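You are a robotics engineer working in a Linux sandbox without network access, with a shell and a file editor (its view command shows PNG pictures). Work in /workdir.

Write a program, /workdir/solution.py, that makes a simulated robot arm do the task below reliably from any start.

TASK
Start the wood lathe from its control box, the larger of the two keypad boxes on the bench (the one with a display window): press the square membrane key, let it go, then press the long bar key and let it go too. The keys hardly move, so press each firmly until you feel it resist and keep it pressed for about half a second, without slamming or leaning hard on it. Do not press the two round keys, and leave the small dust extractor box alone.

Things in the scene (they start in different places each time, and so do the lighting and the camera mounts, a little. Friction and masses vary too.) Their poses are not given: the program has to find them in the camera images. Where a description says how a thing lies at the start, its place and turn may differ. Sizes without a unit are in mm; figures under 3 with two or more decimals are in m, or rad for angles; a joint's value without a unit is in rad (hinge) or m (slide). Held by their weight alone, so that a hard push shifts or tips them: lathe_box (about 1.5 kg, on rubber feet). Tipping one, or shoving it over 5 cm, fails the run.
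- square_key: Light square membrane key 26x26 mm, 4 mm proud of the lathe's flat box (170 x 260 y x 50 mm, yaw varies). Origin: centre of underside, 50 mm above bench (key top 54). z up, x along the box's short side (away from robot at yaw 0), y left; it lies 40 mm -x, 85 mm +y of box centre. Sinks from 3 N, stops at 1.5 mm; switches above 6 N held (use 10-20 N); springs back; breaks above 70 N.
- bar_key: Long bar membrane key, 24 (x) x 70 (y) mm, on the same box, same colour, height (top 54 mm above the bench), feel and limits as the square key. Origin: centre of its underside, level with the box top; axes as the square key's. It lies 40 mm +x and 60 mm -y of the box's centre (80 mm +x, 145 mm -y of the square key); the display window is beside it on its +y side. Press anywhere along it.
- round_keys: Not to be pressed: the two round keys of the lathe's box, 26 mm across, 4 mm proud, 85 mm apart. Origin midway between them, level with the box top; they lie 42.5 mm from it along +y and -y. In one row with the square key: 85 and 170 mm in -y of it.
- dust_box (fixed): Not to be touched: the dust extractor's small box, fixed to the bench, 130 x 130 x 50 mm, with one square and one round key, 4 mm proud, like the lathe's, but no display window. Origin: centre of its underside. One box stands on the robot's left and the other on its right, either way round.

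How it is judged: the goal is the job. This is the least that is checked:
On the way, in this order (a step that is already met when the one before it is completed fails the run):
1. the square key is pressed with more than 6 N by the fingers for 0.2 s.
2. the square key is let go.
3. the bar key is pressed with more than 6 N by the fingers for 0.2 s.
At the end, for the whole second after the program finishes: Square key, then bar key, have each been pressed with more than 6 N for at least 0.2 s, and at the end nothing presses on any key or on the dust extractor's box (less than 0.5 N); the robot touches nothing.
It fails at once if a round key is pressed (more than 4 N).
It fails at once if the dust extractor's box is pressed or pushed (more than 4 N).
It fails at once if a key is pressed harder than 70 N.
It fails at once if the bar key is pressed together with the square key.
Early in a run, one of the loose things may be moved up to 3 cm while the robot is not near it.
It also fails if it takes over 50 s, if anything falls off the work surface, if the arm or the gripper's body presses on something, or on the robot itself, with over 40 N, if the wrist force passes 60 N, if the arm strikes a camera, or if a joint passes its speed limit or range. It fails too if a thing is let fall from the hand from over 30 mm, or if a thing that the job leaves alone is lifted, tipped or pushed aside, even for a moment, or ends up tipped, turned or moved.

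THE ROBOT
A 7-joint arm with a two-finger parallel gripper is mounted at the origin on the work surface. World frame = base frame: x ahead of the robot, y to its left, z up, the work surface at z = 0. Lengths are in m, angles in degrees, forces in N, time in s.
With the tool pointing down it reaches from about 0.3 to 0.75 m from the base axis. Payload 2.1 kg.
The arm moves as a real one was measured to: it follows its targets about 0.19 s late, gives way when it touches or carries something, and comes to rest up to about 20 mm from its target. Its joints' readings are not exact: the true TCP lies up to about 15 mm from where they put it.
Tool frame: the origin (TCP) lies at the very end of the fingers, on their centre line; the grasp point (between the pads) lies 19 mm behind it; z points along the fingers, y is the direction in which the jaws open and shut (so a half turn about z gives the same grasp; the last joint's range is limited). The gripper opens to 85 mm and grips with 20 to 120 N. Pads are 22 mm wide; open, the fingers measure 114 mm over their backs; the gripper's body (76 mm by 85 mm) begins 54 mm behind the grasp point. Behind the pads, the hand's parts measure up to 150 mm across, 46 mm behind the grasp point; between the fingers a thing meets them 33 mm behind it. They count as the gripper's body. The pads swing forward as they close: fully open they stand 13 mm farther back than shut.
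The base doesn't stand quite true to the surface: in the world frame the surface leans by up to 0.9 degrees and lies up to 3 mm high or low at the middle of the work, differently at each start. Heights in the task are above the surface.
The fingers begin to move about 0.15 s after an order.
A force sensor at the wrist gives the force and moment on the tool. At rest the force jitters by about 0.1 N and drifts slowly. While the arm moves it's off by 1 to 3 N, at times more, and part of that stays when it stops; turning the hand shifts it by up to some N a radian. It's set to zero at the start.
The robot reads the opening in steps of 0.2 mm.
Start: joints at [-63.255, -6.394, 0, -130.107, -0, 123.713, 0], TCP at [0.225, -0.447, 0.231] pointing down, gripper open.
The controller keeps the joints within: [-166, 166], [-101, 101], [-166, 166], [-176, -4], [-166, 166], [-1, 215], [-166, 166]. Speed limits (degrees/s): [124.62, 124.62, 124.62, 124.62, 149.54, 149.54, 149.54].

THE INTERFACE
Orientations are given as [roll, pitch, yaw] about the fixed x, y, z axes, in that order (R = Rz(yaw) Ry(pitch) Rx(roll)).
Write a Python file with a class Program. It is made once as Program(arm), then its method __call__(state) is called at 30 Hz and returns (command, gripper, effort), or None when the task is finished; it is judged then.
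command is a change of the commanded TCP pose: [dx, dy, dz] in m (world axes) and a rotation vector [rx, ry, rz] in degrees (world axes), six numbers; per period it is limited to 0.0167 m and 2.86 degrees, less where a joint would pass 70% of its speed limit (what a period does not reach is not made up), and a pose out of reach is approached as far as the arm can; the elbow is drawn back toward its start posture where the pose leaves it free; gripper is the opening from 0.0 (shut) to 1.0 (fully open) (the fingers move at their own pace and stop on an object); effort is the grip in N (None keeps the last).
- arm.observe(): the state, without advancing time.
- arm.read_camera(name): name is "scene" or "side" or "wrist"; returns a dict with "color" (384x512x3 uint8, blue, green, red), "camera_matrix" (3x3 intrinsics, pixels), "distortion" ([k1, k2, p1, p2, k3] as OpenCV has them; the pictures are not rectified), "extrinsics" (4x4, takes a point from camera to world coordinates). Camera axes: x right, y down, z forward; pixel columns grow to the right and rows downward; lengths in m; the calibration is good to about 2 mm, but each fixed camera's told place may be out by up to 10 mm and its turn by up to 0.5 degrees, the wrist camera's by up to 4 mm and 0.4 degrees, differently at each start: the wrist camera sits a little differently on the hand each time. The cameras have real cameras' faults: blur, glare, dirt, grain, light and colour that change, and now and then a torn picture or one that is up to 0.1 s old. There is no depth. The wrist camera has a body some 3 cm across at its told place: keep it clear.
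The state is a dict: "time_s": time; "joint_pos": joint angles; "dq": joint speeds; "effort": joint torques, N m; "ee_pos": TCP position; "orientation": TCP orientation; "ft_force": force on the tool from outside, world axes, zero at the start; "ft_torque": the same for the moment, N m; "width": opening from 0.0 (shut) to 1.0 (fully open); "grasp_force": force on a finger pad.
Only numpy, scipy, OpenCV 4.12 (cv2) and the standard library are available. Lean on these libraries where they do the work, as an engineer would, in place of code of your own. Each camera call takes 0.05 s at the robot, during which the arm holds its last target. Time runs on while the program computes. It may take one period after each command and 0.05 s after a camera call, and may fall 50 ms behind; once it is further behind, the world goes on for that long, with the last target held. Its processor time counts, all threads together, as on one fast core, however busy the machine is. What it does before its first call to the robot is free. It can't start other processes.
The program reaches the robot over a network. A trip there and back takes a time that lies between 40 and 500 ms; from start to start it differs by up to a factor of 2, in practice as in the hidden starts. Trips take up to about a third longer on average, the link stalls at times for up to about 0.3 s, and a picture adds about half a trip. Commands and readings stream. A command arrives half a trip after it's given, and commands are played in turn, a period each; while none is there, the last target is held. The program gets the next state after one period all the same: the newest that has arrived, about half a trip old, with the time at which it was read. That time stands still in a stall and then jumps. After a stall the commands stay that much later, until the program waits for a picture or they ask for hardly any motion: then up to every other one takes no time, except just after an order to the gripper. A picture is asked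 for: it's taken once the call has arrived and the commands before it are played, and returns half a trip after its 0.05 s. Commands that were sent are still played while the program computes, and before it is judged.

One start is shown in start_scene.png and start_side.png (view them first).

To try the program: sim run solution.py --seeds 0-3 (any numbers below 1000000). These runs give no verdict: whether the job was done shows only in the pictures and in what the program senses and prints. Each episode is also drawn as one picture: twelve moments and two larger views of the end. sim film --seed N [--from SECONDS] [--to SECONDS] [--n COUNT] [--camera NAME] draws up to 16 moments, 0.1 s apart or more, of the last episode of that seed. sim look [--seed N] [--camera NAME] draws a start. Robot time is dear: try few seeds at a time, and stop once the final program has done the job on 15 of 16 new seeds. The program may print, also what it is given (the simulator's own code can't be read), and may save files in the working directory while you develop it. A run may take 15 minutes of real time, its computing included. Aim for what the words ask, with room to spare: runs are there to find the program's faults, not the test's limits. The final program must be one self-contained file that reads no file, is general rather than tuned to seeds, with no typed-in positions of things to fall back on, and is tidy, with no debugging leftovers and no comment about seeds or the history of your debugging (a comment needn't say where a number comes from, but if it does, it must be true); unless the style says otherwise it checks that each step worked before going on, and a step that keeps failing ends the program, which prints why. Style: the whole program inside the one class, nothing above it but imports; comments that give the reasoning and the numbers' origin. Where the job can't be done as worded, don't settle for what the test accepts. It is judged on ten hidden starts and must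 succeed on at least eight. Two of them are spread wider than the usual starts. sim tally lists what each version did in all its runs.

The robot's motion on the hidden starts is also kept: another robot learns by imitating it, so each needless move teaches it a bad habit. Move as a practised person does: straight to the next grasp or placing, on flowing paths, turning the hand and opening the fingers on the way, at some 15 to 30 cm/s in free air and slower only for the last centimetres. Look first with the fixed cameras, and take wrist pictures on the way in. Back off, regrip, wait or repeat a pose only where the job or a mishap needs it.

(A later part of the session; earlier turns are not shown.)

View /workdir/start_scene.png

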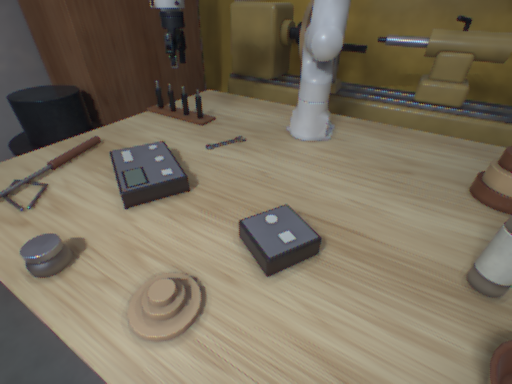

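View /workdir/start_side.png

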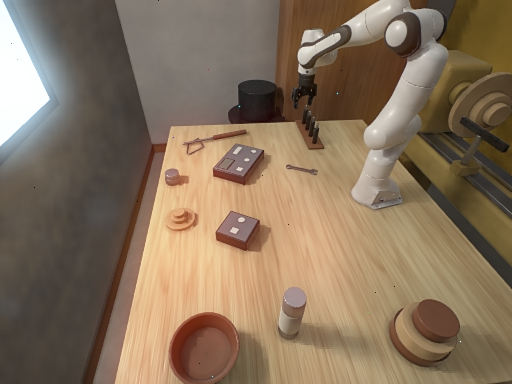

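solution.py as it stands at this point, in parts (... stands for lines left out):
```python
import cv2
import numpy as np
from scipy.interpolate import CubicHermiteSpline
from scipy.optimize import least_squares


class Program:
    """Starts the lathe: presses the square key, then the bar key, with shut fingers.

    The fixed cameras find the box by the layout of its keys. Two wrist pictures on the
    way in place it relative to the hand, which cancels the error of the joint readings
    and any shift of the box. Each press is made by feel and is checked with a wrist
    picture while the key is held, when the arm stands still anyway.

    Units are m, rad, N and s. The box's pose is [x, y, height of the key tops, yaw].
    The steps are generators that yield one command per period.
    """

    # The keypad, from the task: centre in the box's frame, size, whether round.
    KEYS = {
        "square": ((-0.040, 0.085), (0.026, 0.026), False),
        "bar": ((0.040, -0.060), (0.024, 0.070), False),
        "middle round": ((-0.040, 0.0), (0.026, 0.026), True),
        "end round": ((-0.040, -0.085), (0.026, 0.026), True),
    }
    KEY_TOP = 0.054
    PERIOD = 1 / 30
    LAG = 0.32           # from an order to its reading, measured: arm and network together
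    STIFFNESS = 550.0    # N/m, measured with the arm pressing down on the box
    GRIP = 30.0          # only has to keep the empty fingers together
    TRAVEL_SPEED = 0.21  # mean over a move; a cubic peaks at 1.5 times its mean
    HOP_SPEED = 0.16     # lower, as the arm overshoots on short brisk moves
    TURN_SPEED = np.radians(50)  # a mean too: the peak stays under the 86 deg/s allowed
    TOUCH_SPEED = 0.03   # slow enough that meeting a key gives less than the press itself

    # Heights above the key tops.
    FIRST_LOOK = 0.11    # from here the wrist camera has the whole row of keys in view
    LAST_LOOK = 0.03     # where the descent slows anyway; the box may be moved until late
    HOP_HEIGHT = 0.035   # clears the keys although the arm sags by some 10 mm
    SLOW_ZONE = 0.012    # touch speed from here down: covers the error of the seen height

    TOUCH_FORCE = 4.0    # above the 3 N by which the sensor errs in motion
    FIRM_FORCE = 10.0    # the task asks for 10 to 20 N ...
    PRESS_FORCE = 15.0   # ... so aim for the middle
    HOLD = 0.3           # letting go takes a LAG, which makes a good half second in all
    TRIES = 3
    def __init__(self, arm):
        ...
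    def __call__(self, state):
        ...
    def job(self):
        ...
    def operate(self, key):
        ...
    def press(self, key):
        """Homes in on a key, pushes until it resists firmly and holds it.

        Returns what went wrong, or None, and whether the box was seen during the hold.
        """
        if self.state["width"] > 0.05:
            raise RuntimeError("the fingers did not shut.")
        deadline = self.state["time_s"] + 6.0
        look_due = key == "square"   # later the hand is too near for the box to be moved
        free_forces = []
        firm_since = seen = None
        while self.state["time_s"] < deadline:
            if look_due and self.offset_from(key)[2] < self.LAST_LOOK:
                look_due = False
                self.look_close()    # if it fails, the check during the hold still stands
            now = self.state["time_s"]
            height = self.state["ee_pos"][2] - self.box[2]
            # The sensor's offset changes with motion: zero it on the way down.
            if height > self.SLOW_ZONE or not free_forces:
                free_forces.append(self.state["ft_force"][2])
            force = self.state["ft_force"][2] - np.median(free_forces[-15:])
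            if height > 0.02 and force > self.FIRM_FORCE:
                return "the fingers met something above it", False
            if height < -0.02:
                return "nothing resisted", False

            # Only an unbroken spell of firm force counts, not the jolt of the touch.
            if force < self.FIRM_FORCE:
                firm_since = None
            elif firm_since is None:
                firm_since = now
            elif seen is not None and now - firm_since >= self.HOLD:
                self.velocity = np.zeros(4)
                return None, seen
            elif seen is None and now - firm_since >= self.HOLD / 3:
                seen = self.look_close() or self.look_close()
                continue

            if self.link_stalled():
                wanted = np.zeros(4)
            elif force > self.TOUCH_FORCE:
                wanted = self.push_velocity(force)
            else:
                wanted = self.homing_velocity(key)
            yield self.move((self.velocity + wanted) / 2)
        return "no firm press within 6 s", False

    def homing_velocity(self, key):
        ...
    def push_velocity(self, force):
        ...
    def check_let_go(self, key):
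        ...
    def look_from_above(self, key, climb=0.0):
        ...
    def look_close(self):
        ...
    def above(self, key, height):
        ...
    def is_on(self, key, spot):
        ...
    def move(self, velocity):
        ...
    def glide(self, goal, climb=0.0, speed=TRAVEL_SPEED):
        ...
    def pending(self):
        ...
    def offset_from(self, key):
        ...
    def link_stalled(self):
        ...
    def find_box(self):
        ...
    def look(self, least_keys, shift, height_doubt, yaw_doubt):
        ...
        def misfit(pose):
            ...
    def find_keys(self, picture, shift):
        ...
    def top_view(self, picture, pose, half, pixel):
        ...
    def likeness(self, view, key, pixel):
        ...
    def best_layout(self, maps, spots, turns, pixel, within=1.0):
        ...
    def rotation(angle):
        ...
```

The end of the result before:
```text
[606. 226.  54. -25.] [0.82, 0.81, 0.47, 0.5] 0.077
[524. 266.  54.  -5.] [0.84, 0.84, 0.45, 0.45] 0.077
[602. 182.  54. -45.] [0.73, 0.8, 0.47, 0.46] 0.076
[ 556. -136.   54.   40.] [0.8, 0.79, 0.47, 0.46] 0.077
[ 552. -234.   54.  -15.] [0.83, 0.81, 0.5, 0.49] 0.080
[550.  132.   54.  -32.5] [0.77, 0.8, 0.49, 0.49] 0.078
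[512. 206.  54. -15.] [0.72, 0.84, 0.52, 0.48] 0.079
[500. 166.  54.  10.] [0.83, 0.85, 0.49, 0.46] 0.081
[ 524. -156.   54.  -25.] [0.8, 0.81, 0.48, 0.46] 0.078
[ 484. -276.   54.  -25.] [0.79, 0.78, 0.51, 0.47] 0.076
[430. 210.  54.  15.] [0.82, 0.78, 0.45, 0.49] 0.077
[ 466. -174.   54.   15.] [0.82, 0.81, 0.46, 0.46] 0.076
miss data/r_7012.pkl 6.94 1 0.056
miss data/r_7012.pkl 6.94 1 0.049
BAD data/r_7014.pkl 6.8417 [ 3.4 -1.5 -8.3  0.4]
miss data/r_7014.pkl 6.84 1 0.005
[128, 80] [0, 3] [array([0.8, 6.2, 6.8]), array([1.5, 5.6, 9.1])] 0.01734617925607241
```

```bash
cd /workdir; cat solution.py dev/wrap.py > dev/logged.py; sim run dev/logged.py --seeds 0-3 | tee dev/o2.txt | grep -v -e LOG -e drawn -e printed; python3 dev/an.py dev/o2.txt 1
```

View /workdir/pics/w.png

```text
seed 0: ran (12.04 s)
  peaks (forces smoothed over 0.04 s; joint_speed as a share of its limit): {'wrist_N': 15.24, 'joint_speed': 0.26}
    Done: the square key and then the bar key were pressed and let go.
seed 1: ran (10.38 s)
  peaks (forces smoothed over 0.04 s; joint_speed as a share of its limit): {'wrist_N': 16.82, 'joint_speed': 0.39}
    Done: the square key and then the bar key were pressed and let go.
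seed 2: ran (12.53 s)
  peaks (forces smoothed over 0.04 s; joint_speed as a share of its limit): {'wrist_N': 14.46, 'joint_speed': 0.29}
    Done: the square key and then the bar key were pressed and let go.
seed 3: ran (10.61 s)
  peaks (forces smoothed over 0.04 s; joint_speed as a share of its limit): {'wrist_N': 17.75, 'joint_speed': 0.23}
    Done: the square key and then the bar key were pressed and let go.
4 run
seed 0 T 10.7 box [570.6 108.9  64.1 -32.1] endF [ 0.1 -0.5  0.8] endz 112
   look 4.10 h 110 True [ 27.1 -25.8  10.8  -0. ] ['squ', 'mid', 'end']
   look 4.74 h  47 True [-1.4  2.2  0.   0.2] ['squ', 'mid', 'end']
   look 6.36 h  -2 True [-1.2  1.9  0.   0. ] ['mid']
   look 9.75 h  -3 True [-4.  -1.5 -0.7  0.2] ['mid', 'end']
   PRESS square t 6.04 >6N 0.69 >10N 0.53 F [-5.1 -2.2 14.3] off [ 4.6 -1.3] dz -1.8 slip 0.2
   PRESS bar t 9.37 >6N 0.78 >10N 0.64 F [-5.5  0.2 13.1] off [-1.8  2.9] dz -2.6 slip 0.3
seed 1 T 9.0 box [ 580.6 -163.1   62.    39.5] endF [0.2 0.5 0.1] endz 111
   look 2.51 h 115 True [  3.5 -16.4   9.6  -0.5] ['squ', 'bar', 'mid', 'end']
   look 3.08 h  58 True [23.2 -6.9 -0.9 -0.1] ['squ', 'bar', 'mid', 'end']
   look 4.92 h  -4 True [-1.3  1.5  0.   0. ] ['mid']
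   look 8.09 h  -4 True [-0.9 -5.3 -0.7 -0. ] ['mid', 'end']
   PRESS square t 4.62 >6N 0.72 >10N 0.58 F [-5.8  3.1 15.9] off [ 0.2 -0.9] dz -4.5 slip 0.3
   PRESS bar t 7.74 >6N 0.79 >10N 0.57 F [-4.   2.1 12.4] off [2.4 4.5] dz -3.8 slip 0.4
3 0.32 [ 227.1 -440.8  227.2  -62.1] [ 224.2 -444.8  227. ] v 0 [-0.  0.  0.]
6 0.42 [ 232.8 -432.9  227.6  -59.8] [ 224.2 -444.8  227. ] v 0 [ 0.1  0.2 -0. ]
9 0.53 [ 241.1 -421.4  228.1  -56.5] [ 224.8 -444.4  226.8] v 7 [-0.6  0.1  0.4]
12 0.62 [ 251.8 -406.5  228.6  -52.2] [ 228.2 -441.6  225.8] v 45 [-0.8 -0.1 -0.1]
15 0.72 [ 264.5 -388.9  229.1  -47.1] [ 235.5 -434.9  224.2] v 100 [-0.7 -0.8 -1.6]
18 0.82 [ 278.9 -368.9  229.5  -41.4] [ 246.1 -423.9  223.1] v 153 [-0.6 -0.7 -0.5]
21 0.92 [ 294.7 -347.   229.6  -35. ] [ 258.  -410.4  223. ] v 196 [-0.8 -0.3 -0.8]
24 1.02 [ 311.5 -323.7  229.4  -28.3] [ 273.7 -391.   223.8] v 231 [-0.6 -0.6 -0.1]
27 1.12 [ 329.1 -299.3  228.9  -21.3] [ 288.2 -371.9  224.7] v 262 [-0.9 -0.6 -0.4]
30 1.22 [ 347.1 -274.3  227.9  -14. ] [ 305.1 -348.8  225.4] v 286 [ 0.   0.3 -0.4]
33 1.32 [ 365.3 -249.1  226.4   -6.8] [ 322.3 -324.   225.8] v 302 [ 0.3 -0.   1.3]
36 1.42 [ 383.2 -224.3  224.3    0.4] [ 339.6 -298.1  225.6] v 312 [1.3 0.2 0. ]
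39 1.51 [ 400.6 -200.2  221.4    7.3] [ 355.3 -273.9  225.1] v 315 [0.1 0.7 0.3]
42 1.62 [ 417.1 -177.3  217.8   13.9] [ 373.  -245.5  223.9] v 308 [ 0.1  3.4 -1.4]
45 1.72 [ 432.5 -156.   213.3   20.1] [ 385.9 -223.4  222.8] v 257 [-0.4  0.3 -0.5]
48 1.82 [ 446.3 -136.7  207.9   25.6] [ 398.3 -202.3  222.3] v 245 [0.5 1.5 1.1]
51 1.93 [ 458.4 -120.   201.5   30.5] [ 412.3 -178.6  219.9] v 255 [1.2 0.6 0.9]
54 2.02 [ 468.3 -106.2  194.    34.5] [ 424.7 -156.5  215.2] v 258 [-0.2  1.1 -0.3]
57 2.12 [475.8 -95.8 185.3  37.5] [ 436.6 -136.   209.4] v 243 [-0.3  2.8  0.2]
60 2.21 [480.6 -89.2 175.3  39.3] [ 445.9 -121.2  204. ] v 220 [ 1.2  2.8 -0.5]
63 2.33 [482.2 -87.  164.   40. ] [ 457.3 -104.3  195.5] v 189 [0.8 1.6 0.7]
66 2.58 [482.7 -93.8 149.9  40.1] [471.6 -85.5 170.8] v 132 [ 0.7  2.1 -0.6]
69 2.67 [ 483.2 -101.7  135.1   40.1] [472.6 -84.5 164.4] v 79 [0.2 1.4 0.3]
72 2.77 [ 483.3 -106.7  120.1   40.1] [474.6 -87.2 157.7] v 69 [-0.2  1.6  1.2]
75 2.88 [ 482.6 -108.2  105.5   40.1] [476.6 -93.9 148.9] v 112 [-0.1  1.7  0.5]
78 3.11 [ 485.4 -109.6   97.2   40.1] [ 477.8 -108.4  115.9] v 154 [ 0.4 -0.4 -0.9]
81 3.20 [ 491.7 -112.4   91.4   40.1] [ 477.1 -109.1  105. ] v 120 [ 0.8  0.5 -1.7]
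84 3.31 [ 496.2 -114.7   84.1   40.1] [ 477.7 -108.7   98.3] v 62 [-0.2  1.3 -0.5]
87 3.42 [ 498.6 -116.3   79.4   40.1] [ 479.9 -109.3   94.9] v 38 [0.3 1.2 0.5]
90 3.52 [ 500.  -117.4   75.9   40.1] [ 483.4 -110.9   91.4] v 52 [-0.8  1.   0.4]
93 3.62 [ 501.7 -118.3   72.9   40.1] [ 486.6 -112.9   86.6] v 61 [ 0.4  0.7 -0.5]
96 3.72 [ 503.4 -119.    69.9   40.1] [ 488.9 -114.6   81.4] v 59 [ 0.2  0.9 -0.2]
99 3.80 [ 504.6 -119.5   66.9   40.1] [ 490.5 -115.7   77.7] v 51 [ 0.5  0.8 -0.2]
102 3.91 [ 505.2 -119.8   63.9   40.1] [ 492.6 -116.6   73.8] v 42 [-0.5  0.9 -0.1]
105 4.01 [ 505.5 -120.    60.9   40.1] [ 494.4 -117.2   70.8] v 35 [-0.2  1.1 -0.4]
108 4.11 [ 505.6 -120.3   57.9   40.1] [ 495.7 -117.5   68. ] v 31 [ 0.4  1.  -0.1]
111 4.22 [ 505.8 -120.5   54.9   40.1] [ 496.6 -117.8   64.9] v 30 [0.2 0.6 0. ]
114 4.31 [ 505.9 -120.7   51.9   40.1] [ 497.  -118.    62.2] v 30 [ 0.5  0.8 -0.1]
117 4.41 [ 506.  -120.9   48.6   40.1] [ 497.2 -118.2   59.4] v 28 [-1.3  1.8  4. ]
120 4.51 [ 506.  -120.9   44.4   40.1] [ 497.2 -118.2   58.8] v 6 [-2.4  1.8  5.8]
123 4.62 [ 506.  -120.9   40.3   40.1] [ 497.2 -118.2   58.6] v 2 [-2.4  1.8  6.2]
126 4.71 [ 506.  -120.9   38.9   40.1] [ 497.2 -118.2   58.4] v 3 [-4.   2.  10.8]
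129 4.81 [ 506.  -120.9   38.7   40.1] [ 497.3 -118.2   58.3] v 1 [-4.7  2.7 12.3]
132 5.04 [ 506.  -120.9   41.8   40.1] [ 497.2 -118.2   58.2] v 0 [-5.6  2.9 15.3]
135 5.13 [ 506.  -120.9   55.1   40.1] [ 497.3 -118.2   58.2] v 0 [-5.5  3.1 15.8]
138 5.24 [ 506.  -120.9   72.6   40.1] [ 497.4 -118.2   58.3] v 2 [-6.2  3.3 13.3]
141 5.33 [ 506.5 -121.1   88.1   40.1] [ 497.5 -118.2   58.7] v 4 [-5.4  3.   5.9]
144 5.42 [ 513.  -123.7  100.    40. ] [ 497.7 -118.3   60.6] v 21 [-1.7  1.4 -1.7]
147 5.54 [ 525.9 -128.9  108.4   40. ] [ 502.9 -120.7   69.4] v 90 [ 0.6  0.9 -0.2]
150 5.64 [ 543.5 -135.9  113.8   39.9] [ 508.3 -123.8   81.6] v 136 [ 0.4  1.3 -0.6]
153 5.74 [ 563.9 -144.   116.4   39.8] [ 516.5 -127.8   95.1] v 163 [-0.8  1.7  0. ]
156 5.83 [ 585.4 -152.7  116.7   39.7] [ 526.8 -132.5  106.7] v 177 [-0.3  1.1  0.4]
159 5.93 [ 606.4 -161.1  115.    39.7] [ 540.9 -138.7  117.5] v 189 [-0.5  1.1  0.5]
162 6.03 [ 625.1 -168.5  111.6   39.6] [ 558.3 -145.9  124.1] v 199 [-0.4  0.3  1.8]
165 6.13 [ 639.7 -174.4  107.1   39.5] [ 577.6 -153.8  125.7] v 209 [0.5 1.4 0.5]
168 6.23 [ 648.6 -177.9  101.6   39.5] [ 597.  -161.7  122.9] v 212 [-0.2  1.8  0.8]
171 6.33 [ 650.7 -178.5   94.7   39.5] [ 614.8 -168.9  117.1] v 200 [ 0.3  0.5 -0.5]
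174 6.43 [ 651.4 -177.4   85.    39.5] [ 629.  -174.6  109.4] v 172 [1.4 1.1 0.6]
177 6.53 [ 652.8 -176.9   78.7   39.5] [ 638.3 -178.   100.5] v 133 [1.1 0.6 0.2]
180 6.63 [ 654.6 -177.2   75.1   39.5] [ 642.  -178.6   90.8] v 104 [0.6 0.4 0. ]
183 6.73 [ 656.2 -177.8   72.1   39.5] [ 642.8 -177.5   82. ] v 89 [-0.1 -0.   0.1]
186 6.84 [ 657.1 -178.3   69.1   39.5] [ 644.1 -176.6   75.7] v 60 [-0.   1.4 -1.1]
189 6.94 [ 657.7 -178.7   66.1   39.5] [ 645.8 -176.7   72.4] v 37 [0.  1.2 0. ]
192 7.03 [ 658.  -178.8   63.1   39.5] [ 647.1 -177.3   70.5] v 27 [0.3 0.9 0. ]
195 7.13 [ 658.4 -178.8   60.1   39.5] [ 647.9 -178.    68.3] v 24 [-0.1  1.2  0.4]
198 7.24 [ 658.8 -178.8   57.1   39.5] [ 648.1 -178.6   65.6] v 26 [ 0.   0.6 -0.3]
201 7.33 [ 659.2 -178.7   54.1   39.5] [ 648.3 -178.8   63.1] v 28 [-0.2  0.7  0.3]
204 7.43 [ 659.5 -178.6   51.1   39.5] [ 648.6 -178.9   60.1] v 30 [-0.4  0.9  2.3]
207 7.54 [ 659.7 -178.6   47.4   39.5] [ 648.7 -179.    59. ] v 10 [-3.2  1.6  5.2]
210 7.63 [ 659.7 -178.6   43.    39.5] [ 648.7 -179.    58.9] v 1 [-2.9  1.6  5.2]
213 7.74 [ 659.7 -178.6   39.3   39.5] [ 648.6 -178.9   58.4] v 5 [-2.4  1.3  7.3]
216 7.83 [ 659.7 -178.6   38.4   39.5] [ 648.6 -179.    58.3] v 2 [-3.7  1.8 10. ]
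219 7.94 [ 659.7 -178.6   38.2   39.5] [ 648.6 -179.    58.3] v 1 [-3.6  1.8 11. ]
222 8.17 [ 659.7 -178.6   37.    39.5] [ 648.6 -179.    58.2] v 0 [-3.7  1.9 11.5]
225 8.26 [ 659.7 -178.6   46.1   39.5] [ 648.6 -179.    58.2] v 0 [-3.8  1.9 11.6]
228 8.36 [ 659.7 -178.6   61.6   39.5] [ 648.7 -179.    58.2] v 0 [-4.2  2.  11.9]
231 8.45 [ 659.7 -178.6   78.3   39.5] [ 648.9 -179.    58.4] v 3 [-5.6  2.5  9.5]
234 8.56 [ 659.7 -178.6   93.1   39.5] [ 649.  -179.1   59.2] v 7 [-5.4  2.5  4.3]
237 8.66 [ 659.7 -178.6  107.2   39.5] [ 652.4 -179.9   63.6] v 57 [-0.6  1.1 -1.1]
240 8.77 [ 659.7 -178.6  119.4   39.5] [ 657.8 -181.6   73.6] v 106 [ 0.6  0.7 -0.8]
243 8.87 [ 659.7 -178.6  128.3   39.5] [ 660.5 -182.5   86.9] v 135 [-0.2  0.2 -0.4]
246 8.97 [ 659.7 -178.6  132.9   39.5] [ 661.7 -182.9  101.7] v 149 [-0.   0.3  0. ]
seed 2 T 11.2 box [624.5 218.7  57.8 -27.1] endF [-0.1  0.4  0.3] endz 109
   look 4.66 h 112 True [24.9 -8.7  6.6 -2.2] ['squ', 'bar', 'mid', 'end']
   look 5.59 h  43 True [-0.7  2.2 -3.5 -0. ] ['squ', 'mid', 'end']
   look 6.85 h   5 True [-2.7 -3.1  0.   0. ] ['mid']
   look 10.28 h   3 True [-2.9  2.2  0.7  0.2] ['mid', 'end']
   PRESS square t 6.52 >6N 0.71 >10N 0.53 F [-3.6 -2.6 13.3] off [4.4 5.4] dz 5.3 slip 0.1
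   PRESS bar t 9.76 >6N 0.92 >10N 0.79 F [-4.8 -0.2 13.7] off [-1.8 -1.9] dz 2.6 slip 0.3
seed 3 T 9.2 box [ 570.4 -254.7   61.   -13.9] endF [-0.3  0.1  0.6] endz 109
   look 2.51 h 114 True [ 22.4 -21.8   9.1   1.3] ['squ', 'mid', 'end']
   look 3.13 h  50 True [-0.1  2.4 -0.7 -0. ] ['squ', 'mid', 'end']
   look 4.98 h  -6 True [0.7 2.9 0.  0. ] ['mid']
   look 8.35 h  -3 True [-4.6 -4.3 -1.4 -0.2] ['mid', 'end']
   PRESS square t 4.67 >6N 0.72 >10N 0.58 F [-6.1  2.2 16.4] off [ 0.7 -3.9] dz -6.2 slip 0.3
   PRESS bar t 7.94 >6N 0.81 >10N 0.57 F [-3.9  2.3 12.6] off [3.2 7.6] dz -3.5 slip 0.4
```

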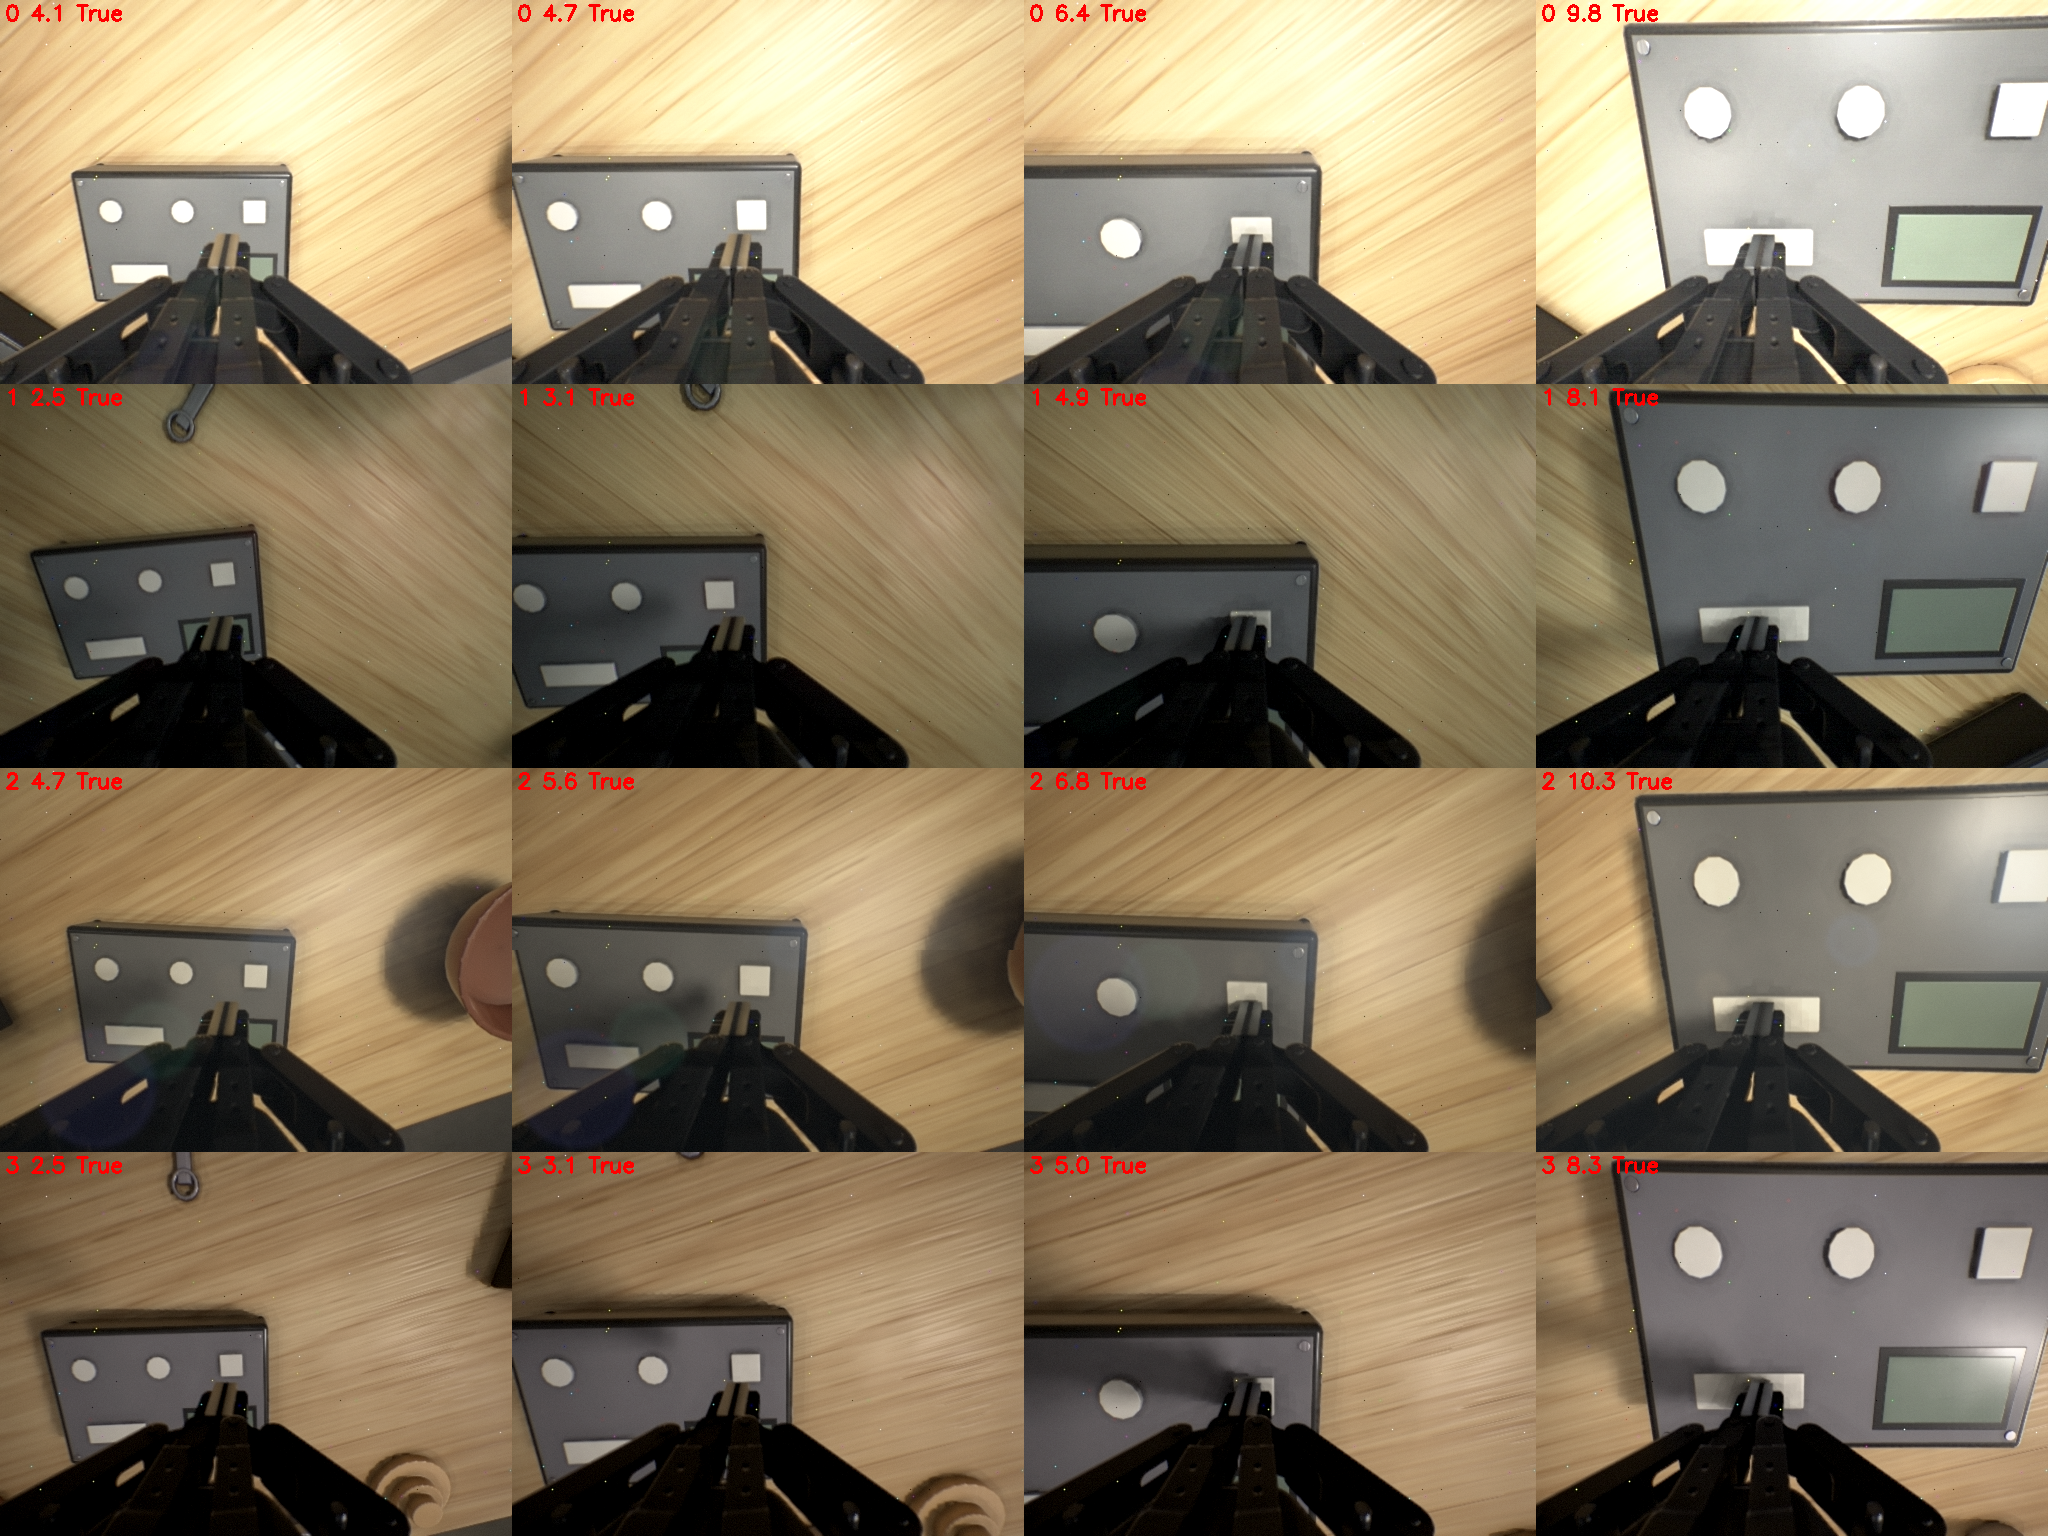

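```bash
cd /workdir; cat solution.py dev/wrap.py > dev/inject.py; cat >> dev/inject.py <<'E'
    done=()
    def homing_velocity(s,key):
        if key not in s.done and s.offset_from(key)[2]<.02:
            s.done+=(key,); s.box[:2]+=s.rotation(s.box[3])@((0,.03) if key=='square' else (-.03,0))
        return super().homing_velocity(key)
E
sim run dev/inject.py --seeds 4-5 | tee dev/o3.txt | grep -v -e LOG -e printed; python3 dev/an.py dev/o3.txt
```

```text
seed 4: ran (19.2 s)
  peaks (forces smoothed over 0.04 s; joint_speed as a share of its limit): {'wrist_N': 16.39, 'joint_speed': 0.27}
    The square key: the press was beside it.
    The bar key: the press was beside it.
    Done: the square key and then the bar key were pressed and let go.
seed 5: ran (18.03 s)
  peaks (forces smoothed over 0.04 s; joint_speed as a share of its limit): {'wrist_N': 17.02, 'joint_speed': 0.25}
    The square key: the press was beside it.
    The bar key: the press was beside it.
    Done: the square key and then the bar key were pressed and let go.
seed 4 drawn, picture: /workdir/pics/film_24_4.png
seed 5 drawn, picture: /workdir/pics/film_24_5.png
2 run
seed 4 T 17.8 box [541.8 193.6  57.2 -13.8] endF [ 0.5 -0.4  1.4] endz 108
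   look 4.43 h 111 True [ 36.1 -11.5   7.5   1.3] ['squ', 'mid', 'end']
   look 5.11 h  47 True [-1.6  0.7 -0.7 -0. ] ['squ', 'mid', 'end']
   look 6.85 h  -2 True [ -7.6 -27.    0.    0. ] ['mid']
   look 7.82 h  95 True [ 0.8 -1.4  2.5 -0.1] ['squ', 'bar', 'mid']
   look 8.53 h  51 True [ 0.1 -0.6 -1.4  0.2] ['squ', 'mid', 'end']
   look 10.26 h  -1 True [-2.4  2.7  0.   0. ] ['mid']
   look 13.68 h   1 True [ 25.8 -11.1  -3.8  -0. ] ['squ', 'mid', 'end']
   look 14.68 h  94 True [ 2.5 -2.8 -1.   0.1] ['squ', 'bar', 'mid', 'end']
   look 16.93 h   4 True [-1.9  2.4  0.  -0.2] ['mid', 'end']
   PRESS square t 6.41 >6N 0.03 >10N 0.00 F [-1.  -2.6 10.3] off [ 3.6 24.6] dz -2.0 slip 0.2
   PRESS square t 6.47 >6N 0.72 >10N 0.54 F [-4.2 -4.4 12.8] off [ 3.7 24.9] dz -2.1 slip 0.3
   PRESS square t 9.86 >6N 0.80 >10N 0.67 F [-4.4 -2.7 14.3] off [ 1.  -4.3] dz -0.6 slip 0.4
   PRESS bar t 13.09 >6N 0.03 >10N 0.00 F [-1.  -1.4  9.1] off [-28.2   3.8] dz 0.9 slip 0.0
   PRESS bar t 13.16 >6N 0.92 >10N 0.60 F [-4.8 -1.9 15.6] off [-28.2   3.8] dz 0.6 slip 0.2
   PRESS bar t 16.52 >6N 0.82 >10N 0.69 F [-5.  -1.5 14.8] off [ 2.1 -2.3] dz 4.1 slip 0.3
seed 5 T 16.6 box [ 452.3 -277.8   51.3  -27.1] endF [-0.5 -0.1  1. ] endz 104
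   look 2.57 h 117 True [ -2.  -17.    1.2  -2.4] ['squ', 'bar', 'mid', 'end']
   look 3.27 h  49 True [ 0.2  2.7 -0.7  0.2] ['squ', 'mid', 'end']
   look 5.21 h  -2 True [-12.3 -24.    0.    0. ] ['mid']
   look 6.15 h  95 True [-27.    8.7   0.6   0.1] ['squ', 'bar', 'mid', 'end']
   look 6.89 h  47 True [ 0.3  0.8  0.3 -0.1] ['squ', 'bar', 'mid', 'end']
   look 8.67 h  -1 True [-0.4  3.6  0.   0. ] ['mid']
   look 12.44 h  -2 True [ 22.5 -16.7  -3.1  -0. ] ['squ', 'mid', 'end']
   look 13.45 h  99 True [ 0.  -2.4 -1.   0.1] ['squ', 'bar', 'mid', 'end']
   look 15.73 h   2 True [0.  2.2 0.  0. ] ['mid', 'end']
   PRESS square t 4.71 >6N 0.80 >10N 0.60 F [-5.2  1.2 14.8] off [ 0.3 24.8] dz -2.3 slip 0.1
   PRESS square t 8.27 >6N 0.76 >10N 0.67 F [-5.2  2.3 16.2] off [ 2.6 -2.5] dz -1.1 slip 0.2
   PRESS bar t 11.62 >6N 0.03 >10N 0.00 F [-1.2  0.6  6.3] off [-27.2   5. ] dz -1.4 slip 0.1
   PRESS bar t 11.87 >6N 0.92 >10N 0.68 F [-3.   1.8 15.2] off [-27.4   5.1] dz -1.7 slip 0.1
   PRESS bar t 15.26 >6N 0.87 >10N 0.65 F [-4.4  3.1 14.6] off [ 0.9 -1.9] dz 1.8 slip 0.2
```

```bash
cd /workdir; sim film --seed 5 --from 5.2 --to 6.7 --n 16 --camera scene
```

```text
picture: /workdir/pics/part_2_5.png
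```

View /workdir/pics/part_2_5.png

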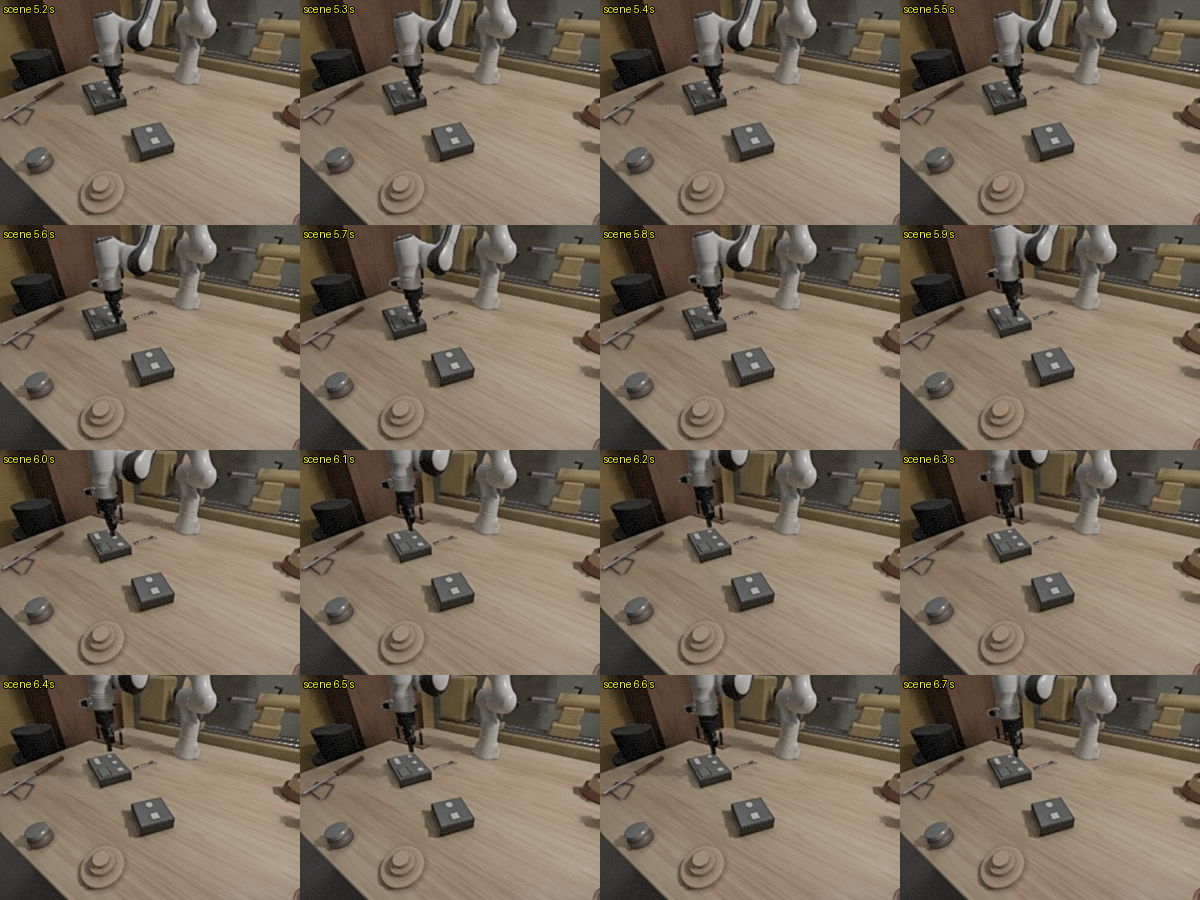

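```bash
cd /workdir; python3 dev/an.py dev/o3.txt 5 | awk '$2>5.6 && $2<6.2 && $1+0>0'
python3 - <<'E'
s=open('solution.py').read()
def rep(a,b):
    global s
    assert s.count(a)==1,a
    s=s.replace(a,b)
rep('''Two wrist pictures on the
    way in place it relative to the hand, which cancels the error of the joint readings
    and any shift of the box. Each press is made by feel and is checked with a wrist
    picture while the key is held, when the arm stands still anyway.''','''Wrist pictures on the
    way in place it relative to the hand, which cancels the error of the joint readings
    and any shift of the box. Each press is made by feel and is checked with a wrist
    picture while the key is held, when the arm stands still anyway.''')
rep('''LAST_LOOK = 0.03     # where the descent slows anyway; the box may be moved until late''','''LAST_LOOK = 0.04     # where the descent slows anyway; the box may be moved until late''')
rep('''        look_due = key == "square"   # later the hand is too near for the box to be moved
''','''        look_due = True
''')
rep('''if look_due and self.offset_from(key)[2] < self.LAST_LOOK:''','''if look_due and self.state["ee_pos"][2] < self.box[2] + self.LAST_LOOK:''')
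rep('''    HOP_HEIGHT = 0.035   # clears the keys although the arm sags by some 10 mm''','''    HOP_HEIGHT = 0.035   # end of the arc between the keys; the arm may sag by 10 mm''')
open('solution.py','w').write(s)
E
cat solution.py dev/wrap.py > dev/logged.py; sim run dev/logged.py --seeds 4-7 | tee dev/o4.txt | grep -v -e LOG -e drawn -e printed; python3 dev/an.py dev/o4.txt 5
```

```text
135 5.62 [ 501.5 -179.3  113.2  -25.6] [ 499.1 -172.1   53.7] v 14 [-0.3 -0.1 -1.3]
138 5.74 [ 500.9 -188.8  137.7  -26.3] [ 501.4 -173.3   61.6] v 71 [-0.   1.  -1.5]
141 5.83 [ 500.3 -197.1  156.8  -26.9] [ 502.5 -176.1   75.1] v 151 [-0.2  0.1 -0.3]
144 5.94 [ 500.1 -200.6  164.5  -27.2] [ 503.7 -183.4   99.4] v 234 [-1.1  0.3 -1. ]
seed 4: ran (11.96 s)
  peaks (forces smoothed over 0.04 s; joint_speed as a share of its limit): {'wrist_N': 15.25, 'joint_speed': 0.27}
    Done: the square key and then the bar key were pressed and let go.
seed 5: ran (10.5 s)
  peaks (forces smoothed over 0.04 s; joint_speed as a share of its limit): {'wrist_N': 18.65, 'joint_speed': 0.18}
    Done: the square key and then the bar key were pressed and let go.
seed 6: ran (12.24 s)
  peaks (forces smoothed over 0.04 s; joint_speed as a share of its limit): {'wrist_N': 16.95, 'joint_speed': 0.27}
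    Done: the square key and then the bar key were pressed and let go.
seed 7: ran (10.96 s)
  peaks (forces smoothed over 0.04 s; joint_speed as a share of its limit): {'wrist_N': 17.01, 'joint_speed': 0.2}
    Done: the square key and then the bar key were pressed and let go.
4 run
seed 4 T 10.6 box [541.9 192.9  56.8 -13.8] endF [ 0.7 -0.4  0.3] endz 112
   look 4.43 h 111 True [ 36.1 -11.5   7.5   1.3] ['squ', 'mid', 'end']
   look 5.33 h  17 True [-1.5  2.4  0.   0. ] ['mid']
   look 6.57 h  -1 True [-1.7  1.4  0.   0. ] ['mid']
   look 8.29 h  35 True [-2.2 -6.3 -3.4 -0.1] ['squ', 'bar', 'mid', 'end']
   look 9.70 h   4 True [-0.8  0.9 -1.3  0. ] ['squ', 'mid', 'end']
   PRESS square t 6.20 >6N 0.67 >10N 0.58 F [-3.7 -2.7 13.5] off [ 4.9 -1.3] dz -0.5 slip 0.2
   PRESS bar t 9.36 >6N 0.71 >10N 0.57 F [-4.9 -0.2 14.5] off [-1.1  2.1] dz 4.3 slip 0.2
seed 5 T 9.1 box [ 478.2 -290.4   51.9  -27. ] endF [-0.4  0.4  0.9] endz 102
   look 2.57 h 117 True [ -2.  -17.    1.2  -2.4] ['squ', 'bar', 'mid', 'end']
   look 3.51 h  19 True [0.9 4.  0.  0. ] ['mid']
   look 4.92 h  -1 True [-0.4  1.3  0.   0. ] ['mid']
   look 6.69 h  26 True [-4.4 -3.7 -2.7  0.2] ['squ', 'mid', 'end']
   look 8.28 h   1 True [ 0.1  1.  -0.6  0.2] ['squ', 'mid', 'end']
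   PRESS square t 4.57 >6N 0.72 >10N 0.59 F [-5.7  2.6 17.8] off [ 1.9 -1.6] dz -1.0 slip 0.3
   PRESS bar t 7.80 >6N 0.83 >10N 0.68 F [-3.   4.  12.5] off [0.2 4.3] dz 1.5 slip 0.3
3 0.58 [ 228.3 -441.   227.1  -62.7] [ 224.2 -444.8  227. ] v 0 [ 0.1 -0.  -0.1]
6 0.68 [ 236.3 -433.4  227.3  -61.6] [ 224.2 -444.8  226.9] v 0 [-0.   0.1 -0. ]
9 0.78 [ 248.  -422.5  227.4  -59.9] [ 224.4 -444.7  226.9] v 3 [-0.5 -0.3 -0.2]
12 0.88 [ 262.7 -408.6  227.4  -57.9] [ 227.3 -442.8  226.6] v 34 [-0.5 -0.3 -0.5]
15 0.98 [ 280.1 -392.4  227.3  -55.4] [ 235.9 -436.9  225.3] v 97 [-2.1  0.2  0.7]
18 1.08 [ 299.4 -374.2  226.8  -52.7] [ 248.8 -427.4  223.7] v 161 [-1.6 -0.1  0.3]
21 1.18 [ 320.3 -354.6  225.9  -49.8] [ 263.  -415.9  222.8] v 200 [-0.4  0.   1.1]
24 1.28 [ 342.2 -334.1  224.5  -46.7] [ 282.3 -399.   222.3] v 237 [-0.6 -0.1 -0.4]
27 1.38 [ 364.4 -313.1  222.6  -43.6] [ 300.5 -382.1  222.3] v 271 [ 0.5 -1.1 -0.6]
30 1.48 [ 386.6 -292.3  220.   -40.5] [ 323.3 -359.7  222.2] v 295 [ 0.2 -0.4 -0.6]
33 1.58 [ 408.2 -272.   216.6  -37.5] [ 344.7 -337.7  221.7] v 307 [ 0.8  0.2 -0.4]
36 1.68 [ 428.7 -252.8  212.4  -34.6] [ 365.4 -315.   221.2] v 307 [ 0.5  0.6 -0.3]
39 1.78 [ 447.4 -235.2  207.2  -32. ] [ 385.  -292.4  220.6] v 299 [-0.8 -1.2  0.3]
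42 1.88 [ 463.9 -219.7  201.   -29.7] [ 403.4 -270.4  218.1] v 288 [-0.4  0.5  0.4]
45 1.98 [ 477.7 -206.8  193.7  -27.7] [ 420.9 -249.6  213.8] v 275 [-0.1  0.1  1.2]
48 2.08 [ 488.2 -196.9  185.1  -26.3] [ 437.8 -230.9  208.7] v 257 [1.6 0.9 1.4]
51 2.17 [ 494.9 -190.6  175.3  -25.3] [ 452.1 -216.   203.2] v 233 [0.9 0.5 0. ]
54 2.27 [ 497.3 -188.4  164.   -25. ] [ 464.  -204.3  197.1] v 194 [-0.1  0.1  0.3]
57 2.63 [ 496.9 -192.2  149.9  -25. ] [ 487.8 -184.5  167.3] v 117 [-0.   0.5 -0. ]
60 2.74 [ 496.  -196.3  135.1  -25. ] [ 488.6 -184.5  162.5] v 45 [ 0.   0.1 -0.1]
63 2.84 [ 495.1 -198.9  120.1  -25. ] [ 489.5 -186.   159.4] v 36 [-0.1 -0.1  0.5]
66 2.94 [ 494.2 -199.7  105.1  -25. ] [ 490.8 -189.9  153. ] v 75 [ 0.6 -0.4  0.7]
69 3.03 [ 493.1 -199.6   90.3  -25. ] [ 491.2 -194.1  142.5] v 123 [ 1.  -0.7  0.5]
72 3.14 [ 492.2 -199.3   79.   -25. ] [ 490.5 -198.   125.9] v 158 [-0.5 -1.5  0.3]
75 3.24 [ 491.6 -199.2   72.2  -25. ] [ 489.5 -199.5  109.2] v 168 [ 0.2 -0.4  0.8]
78 3.34 [ 491.2 -198.9   68.3  -25. ] [ 488.5 -199.5   93.3] v 158 [-0.5 -0.2 -0.1]
81 3.61 [ 491.  -198.1   65.2  -25. ] [ 487.6 -197.7   69.5] v 90 [-0.3  0.1 -0.6]
84 3.68 [ 490.8 -197.6   62.2  -25. ] [ 487.8 -197.5   68.4] v 15 [-0.  -0.  -0.3]
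87 3.81 [ 490.4 -197.2   59.2  -25. ] [ 488.3 -197.7   68.4] v 5 [-0.1 -0.3  0.1]
90 3.90 [ 490.  -196.9   56.2  -25. ] [ 488.5 -197.6   67.7] v 7 [-0.1 -0.1 -0.2]
93 3.99 [ 489.6 -196.6   53.2  -25. ] [ 488.4 -197.2   66.4] v 15 [-0.  -0.1  0.3]
96 4.11 [ 489.4 -196.2   50.2  -25. ] [ 488.  -196.8   63.7] v 24 [-0.3 -0.   0.2]
99 4.21 [ 489.3 -196.    47.2  -25. ] [ 487.5 -196.5   60.6] v 31 [ 0.2 -0.3  0.3]
102 4.31 [ 489.2 -195.9   44.2  -25. ] [ 487.  -196.3   57.3] v 33 [-0.4 -0.2  0.3]
105 4.41 [ 489.2 -195.8   40.9  -25. ] [ 486.9 -196.2   55. ] v 23 [-1.1  0.6  5. ]
108 4.51 [ 489.2 -195.7   36.7  -25. ] [ 486.9 -196.1   54.8] v 2 [-1.9  0.9  6. ]
111 4.61 [ 489.2 -195.7   33.7  -25. ] [ 486.9 -196.1   54.5] v 3 [-3.   1.2  9.7]
114 4.71 [ 489.2 -195.7   34.1  -25. ] [ 486.9 -196.1   54.4] v 1 [-3.9  1.7 12.7]
117 5.03 [ 489.2 -195.7   45.   -25. ] [ 487.  -196.1   54.2] v 0 [-5.8  2.6 17.7]
120 5.12 [ 489.2 -195.7   62.4  -25. ] [ 487.  -196.1   54.3] v 0 [-5.6  2.7 17.2]
123 5.22 [ 489.2 -195.7   79.2  -25. ] [ 487.1 -196.1   54.5] v 3 [-4.3  2.  10. ]
126 5.33 [ 489.3 -200.    92.4  -25. ] [ 487.2 -196.2   55.3] v 8 [-3.4  2.   4.2]
129 5.42 [ 489.4 -211.8  102.   -25.2] [ 488.4 -197.    59.6] v 45 [-0.1 -0.1 -1.3]
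132 5.53 [ 489.5 -229.1  108.2  -25.5] [ 489.5 -199.2   68.5] v 92 [ 0.3  0.4 -0.9]
135 5.62 [ 489.7 -250.3  111.4  -25.8] [ 490.  -203.8   79.8] v 134 [ 0.5  0.6 -0.7]
138 5.72 [ 489.8 -273.6  112.2  -26.1] [ 490.3 -214.5   93.5] v 160 [0.6 2.  0.8]
141 5.83 [ 490.  -297.2  110.8  -26.4] [ 489.8 -229.7  103.2] v 181 [-0.1  0.1  2.4]
144 5.92 [ 490.2 -319.3  107.8  -26.8] [ 487.7 -249.6  110. ] v 211 [-0.6 -0.   0.7]
147 6.03 [ 490.3 -338.1  103.4  -27. ] [ 484.7 -272.5  114.3] v 234 [-0.2 -0.7  0.3]
150 6.12 [ 490.4 -351.9   98.1  -27.2] [ 482.5 -296.   115.1] v 236 [-0.4  0.4  0.3]
153 6.22 [ 490.5 -358.9   92.2  -27.3] [ 481.2 -317.9  112.5] v 221 [-0.7 -0.5  0.2]
156 6.33 [ 492.  -358.3   83.8  -27.4] [ 480.8 -336.5  107.3] v 193 [-1.3 -0.8  0.2]
159 6.42 [ 494.8 -356.5   74.8  -27.4] [ 481.1 -350.1  100.4] v 152 [ 0.1 -1.2 -0.6]
162 6.53 [ 496.5 -356.7   69.1  -27.4] [ 481.6 -356.7   92.6] v 102 [ 0.2 -1.7 -0.6]
165 6.80 [ 496.8 -359.1   65.2  -27.4] [ 484.4 -355.3   71.9] v 76 [-0.2 -0.3 -0.8]
168 6.89 [ 496.9 -361.    62.   -27.4] [ 485.4 -355.2   69.3] v 31 [-0.   0.2 -0.5]
171 7.00 [ 496.7 -362.2   59.   -27.4] [ 486.5 -355.9   67.9] v 18 [ 0.2  0.1 -0.1]
174 7.09 [ 496.4 -362.8   56.   -27.4] [ 487.4 -356.5   66.5] v 20 [-0.3 -0.2  0.3]
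177 7.20 [ 495.9 -363.6   53.   -27.4] [ 488.4 -357.2   63.9] v 26 [-0.4  0.2  0.3]
180 7.28 [ 495.4 -364.7   50.   -27.4] [ 488.8 -357.5   61.3] v 31 [-0.1 -0.4  0.2]
183 7.40 [ 494.9 -365.7   47.   -27.4] [ 489.  -357.8   57.4] v 34 [ 0.2 -0.8  0.2]
186 7.50 [ 494.5 -366.5   44.   -27.4] [ 488.9 -358.3   54.4] v 30 [0.  1.6 3.8]
189 7.59 [ 494.4 -366.7   39.9  -27.4] [ 488.9 -358.3   54. ] v 4 [-1.9  2.6  5.4]
192 7.70 [ 494.4 -366.7   35.5  -27.4] [ 488.8 -358.3   54. ] v 1 [-1.4  2.6  5.4]
195 7.80 [ 494.4 -366.7   32.4  -27.4] [ 488.8 -358.3   53.5] v 5 [-2.2  3.5 10. ]
198 7.89 [ 494.4 -366.7   31.9  -27.4] [ 488.8 -358.3   53.5] v 0 [-2.4  3.5 10. ]
201 8.00 [ 494.4 -366.7   32.7  -27.4] [ 488.8 -358.3   53.4] v 1 [-2.9  4.  12.1]
204 8.37 [ 494.4 -366.7   43.7  -27.4] [ 488.8 -358.3   53.4] v 0 [-3.   4.1 12.4]
207 8.47 [ 494.4 -366.7   61.4  -27.4] [ 488.8 -358.3   53.4] v 0 [-3.   4.  12.4]
210 8.57 [ 494.4 -366.7   78.4  -27.4] [ 489.  -358.4   53.5] v 3 [-4.   4.9 10.5]
213 8.68 [ 494.4 -366.7   93.3  -27.4] [ 489.2 -358.6   54.3] v 8 [-3.   3.9  4.1]
216 8.77 [ 494.4 -366.7  106.9  -27.4] [ 491.2 -360.8   58.3] v 55 [ 0.8  0.4 -0.6]
219 8.88 [ 494.4 -366.7  118.1  -27.4] [ 494.4 -365.2   68.4] v 106 [ 0.5 -0.2  0.2]
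222 8.97 [ 494.4 -366.7  125.6  -27.4] [ 496.1 -368.    82. ] v 139 [-0.1 -0.8 -0.1]
225 9.07 [ 494.4 -366.7  128.4  -27.4] [ 497.  -369.1   95.7] v 151 [-0.3 -0.6  0.3]
seed 6 T 10.8 box [530.1 157.1  63.4  11.2] endF [-0.8 -0.9  0.2] endz 110
   look 4.12 h 109 True [35.2 -6.9 15.2  1.3] ['squ', 'mid', 'end']
   look 4.97 h  25 True [-2.7  5.8 -3.8  0.4] ['mid', 'end']
   look 6.53 h  -4 True [ 1.6 -2.7  0.   0. ] ['mid']
   look 8.32 h  29 True [-2.8 -5.9 -2.  -0.4] ['squ', 'mid', 'end']
   look 9.89 h  -2 True [-1.2  0.8 -0.   0. ] ['mid', 'end']
   PRESS square t 6.14 >6N 0.75 >10N 0.58 F [-6.3 -2.2 15.9] off [0.4 2.4] dz -3.9 slip 0.3
   PRESS bar t 9.55 >6N 0.72 >10N 0.62 F [-5.4 -0.3 12.9] off [0.8 1.9] dz -2.4 slip 0.3
seed 7 T 9.6 box [ 510.6 -180.7   58.1  -26.2] endF [-0.5  1.   0.8] endz 112
   look 2.87 h 114 True [  6.8 -18.9   8.8  -1.3] ['squ', 'bar', 'mid', 'end']
   look 3.71 h  24 True [-14.3  -4.8  -0.6   0.1] ['squ', 'bar', 'mid']
   look 5.35 h  -4 True [-0.5  3.6  0.   0. ] ['mid']
   look 7.12 h  31 True [-4.8 -5.4 -3.4 -0. ] ['squ', 'mid', 'end']
   look 8.70 h  -1 True [-0.7  0.9 -0.7 -0. ] ['mid', 'end']
   PRESS square t 5.08 >6N 0.67 >10N 0.58 F [-5.1  2.3 16.3] off [ 2.7 -2.1] dz -4.1 slip 0.3
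   PRESS bar t 8.36 >6N 0.71 >10N 0.57 F [-4.1  3.1 12.7] off [0.5 2.8] dz -1.1 slip 0.3
```

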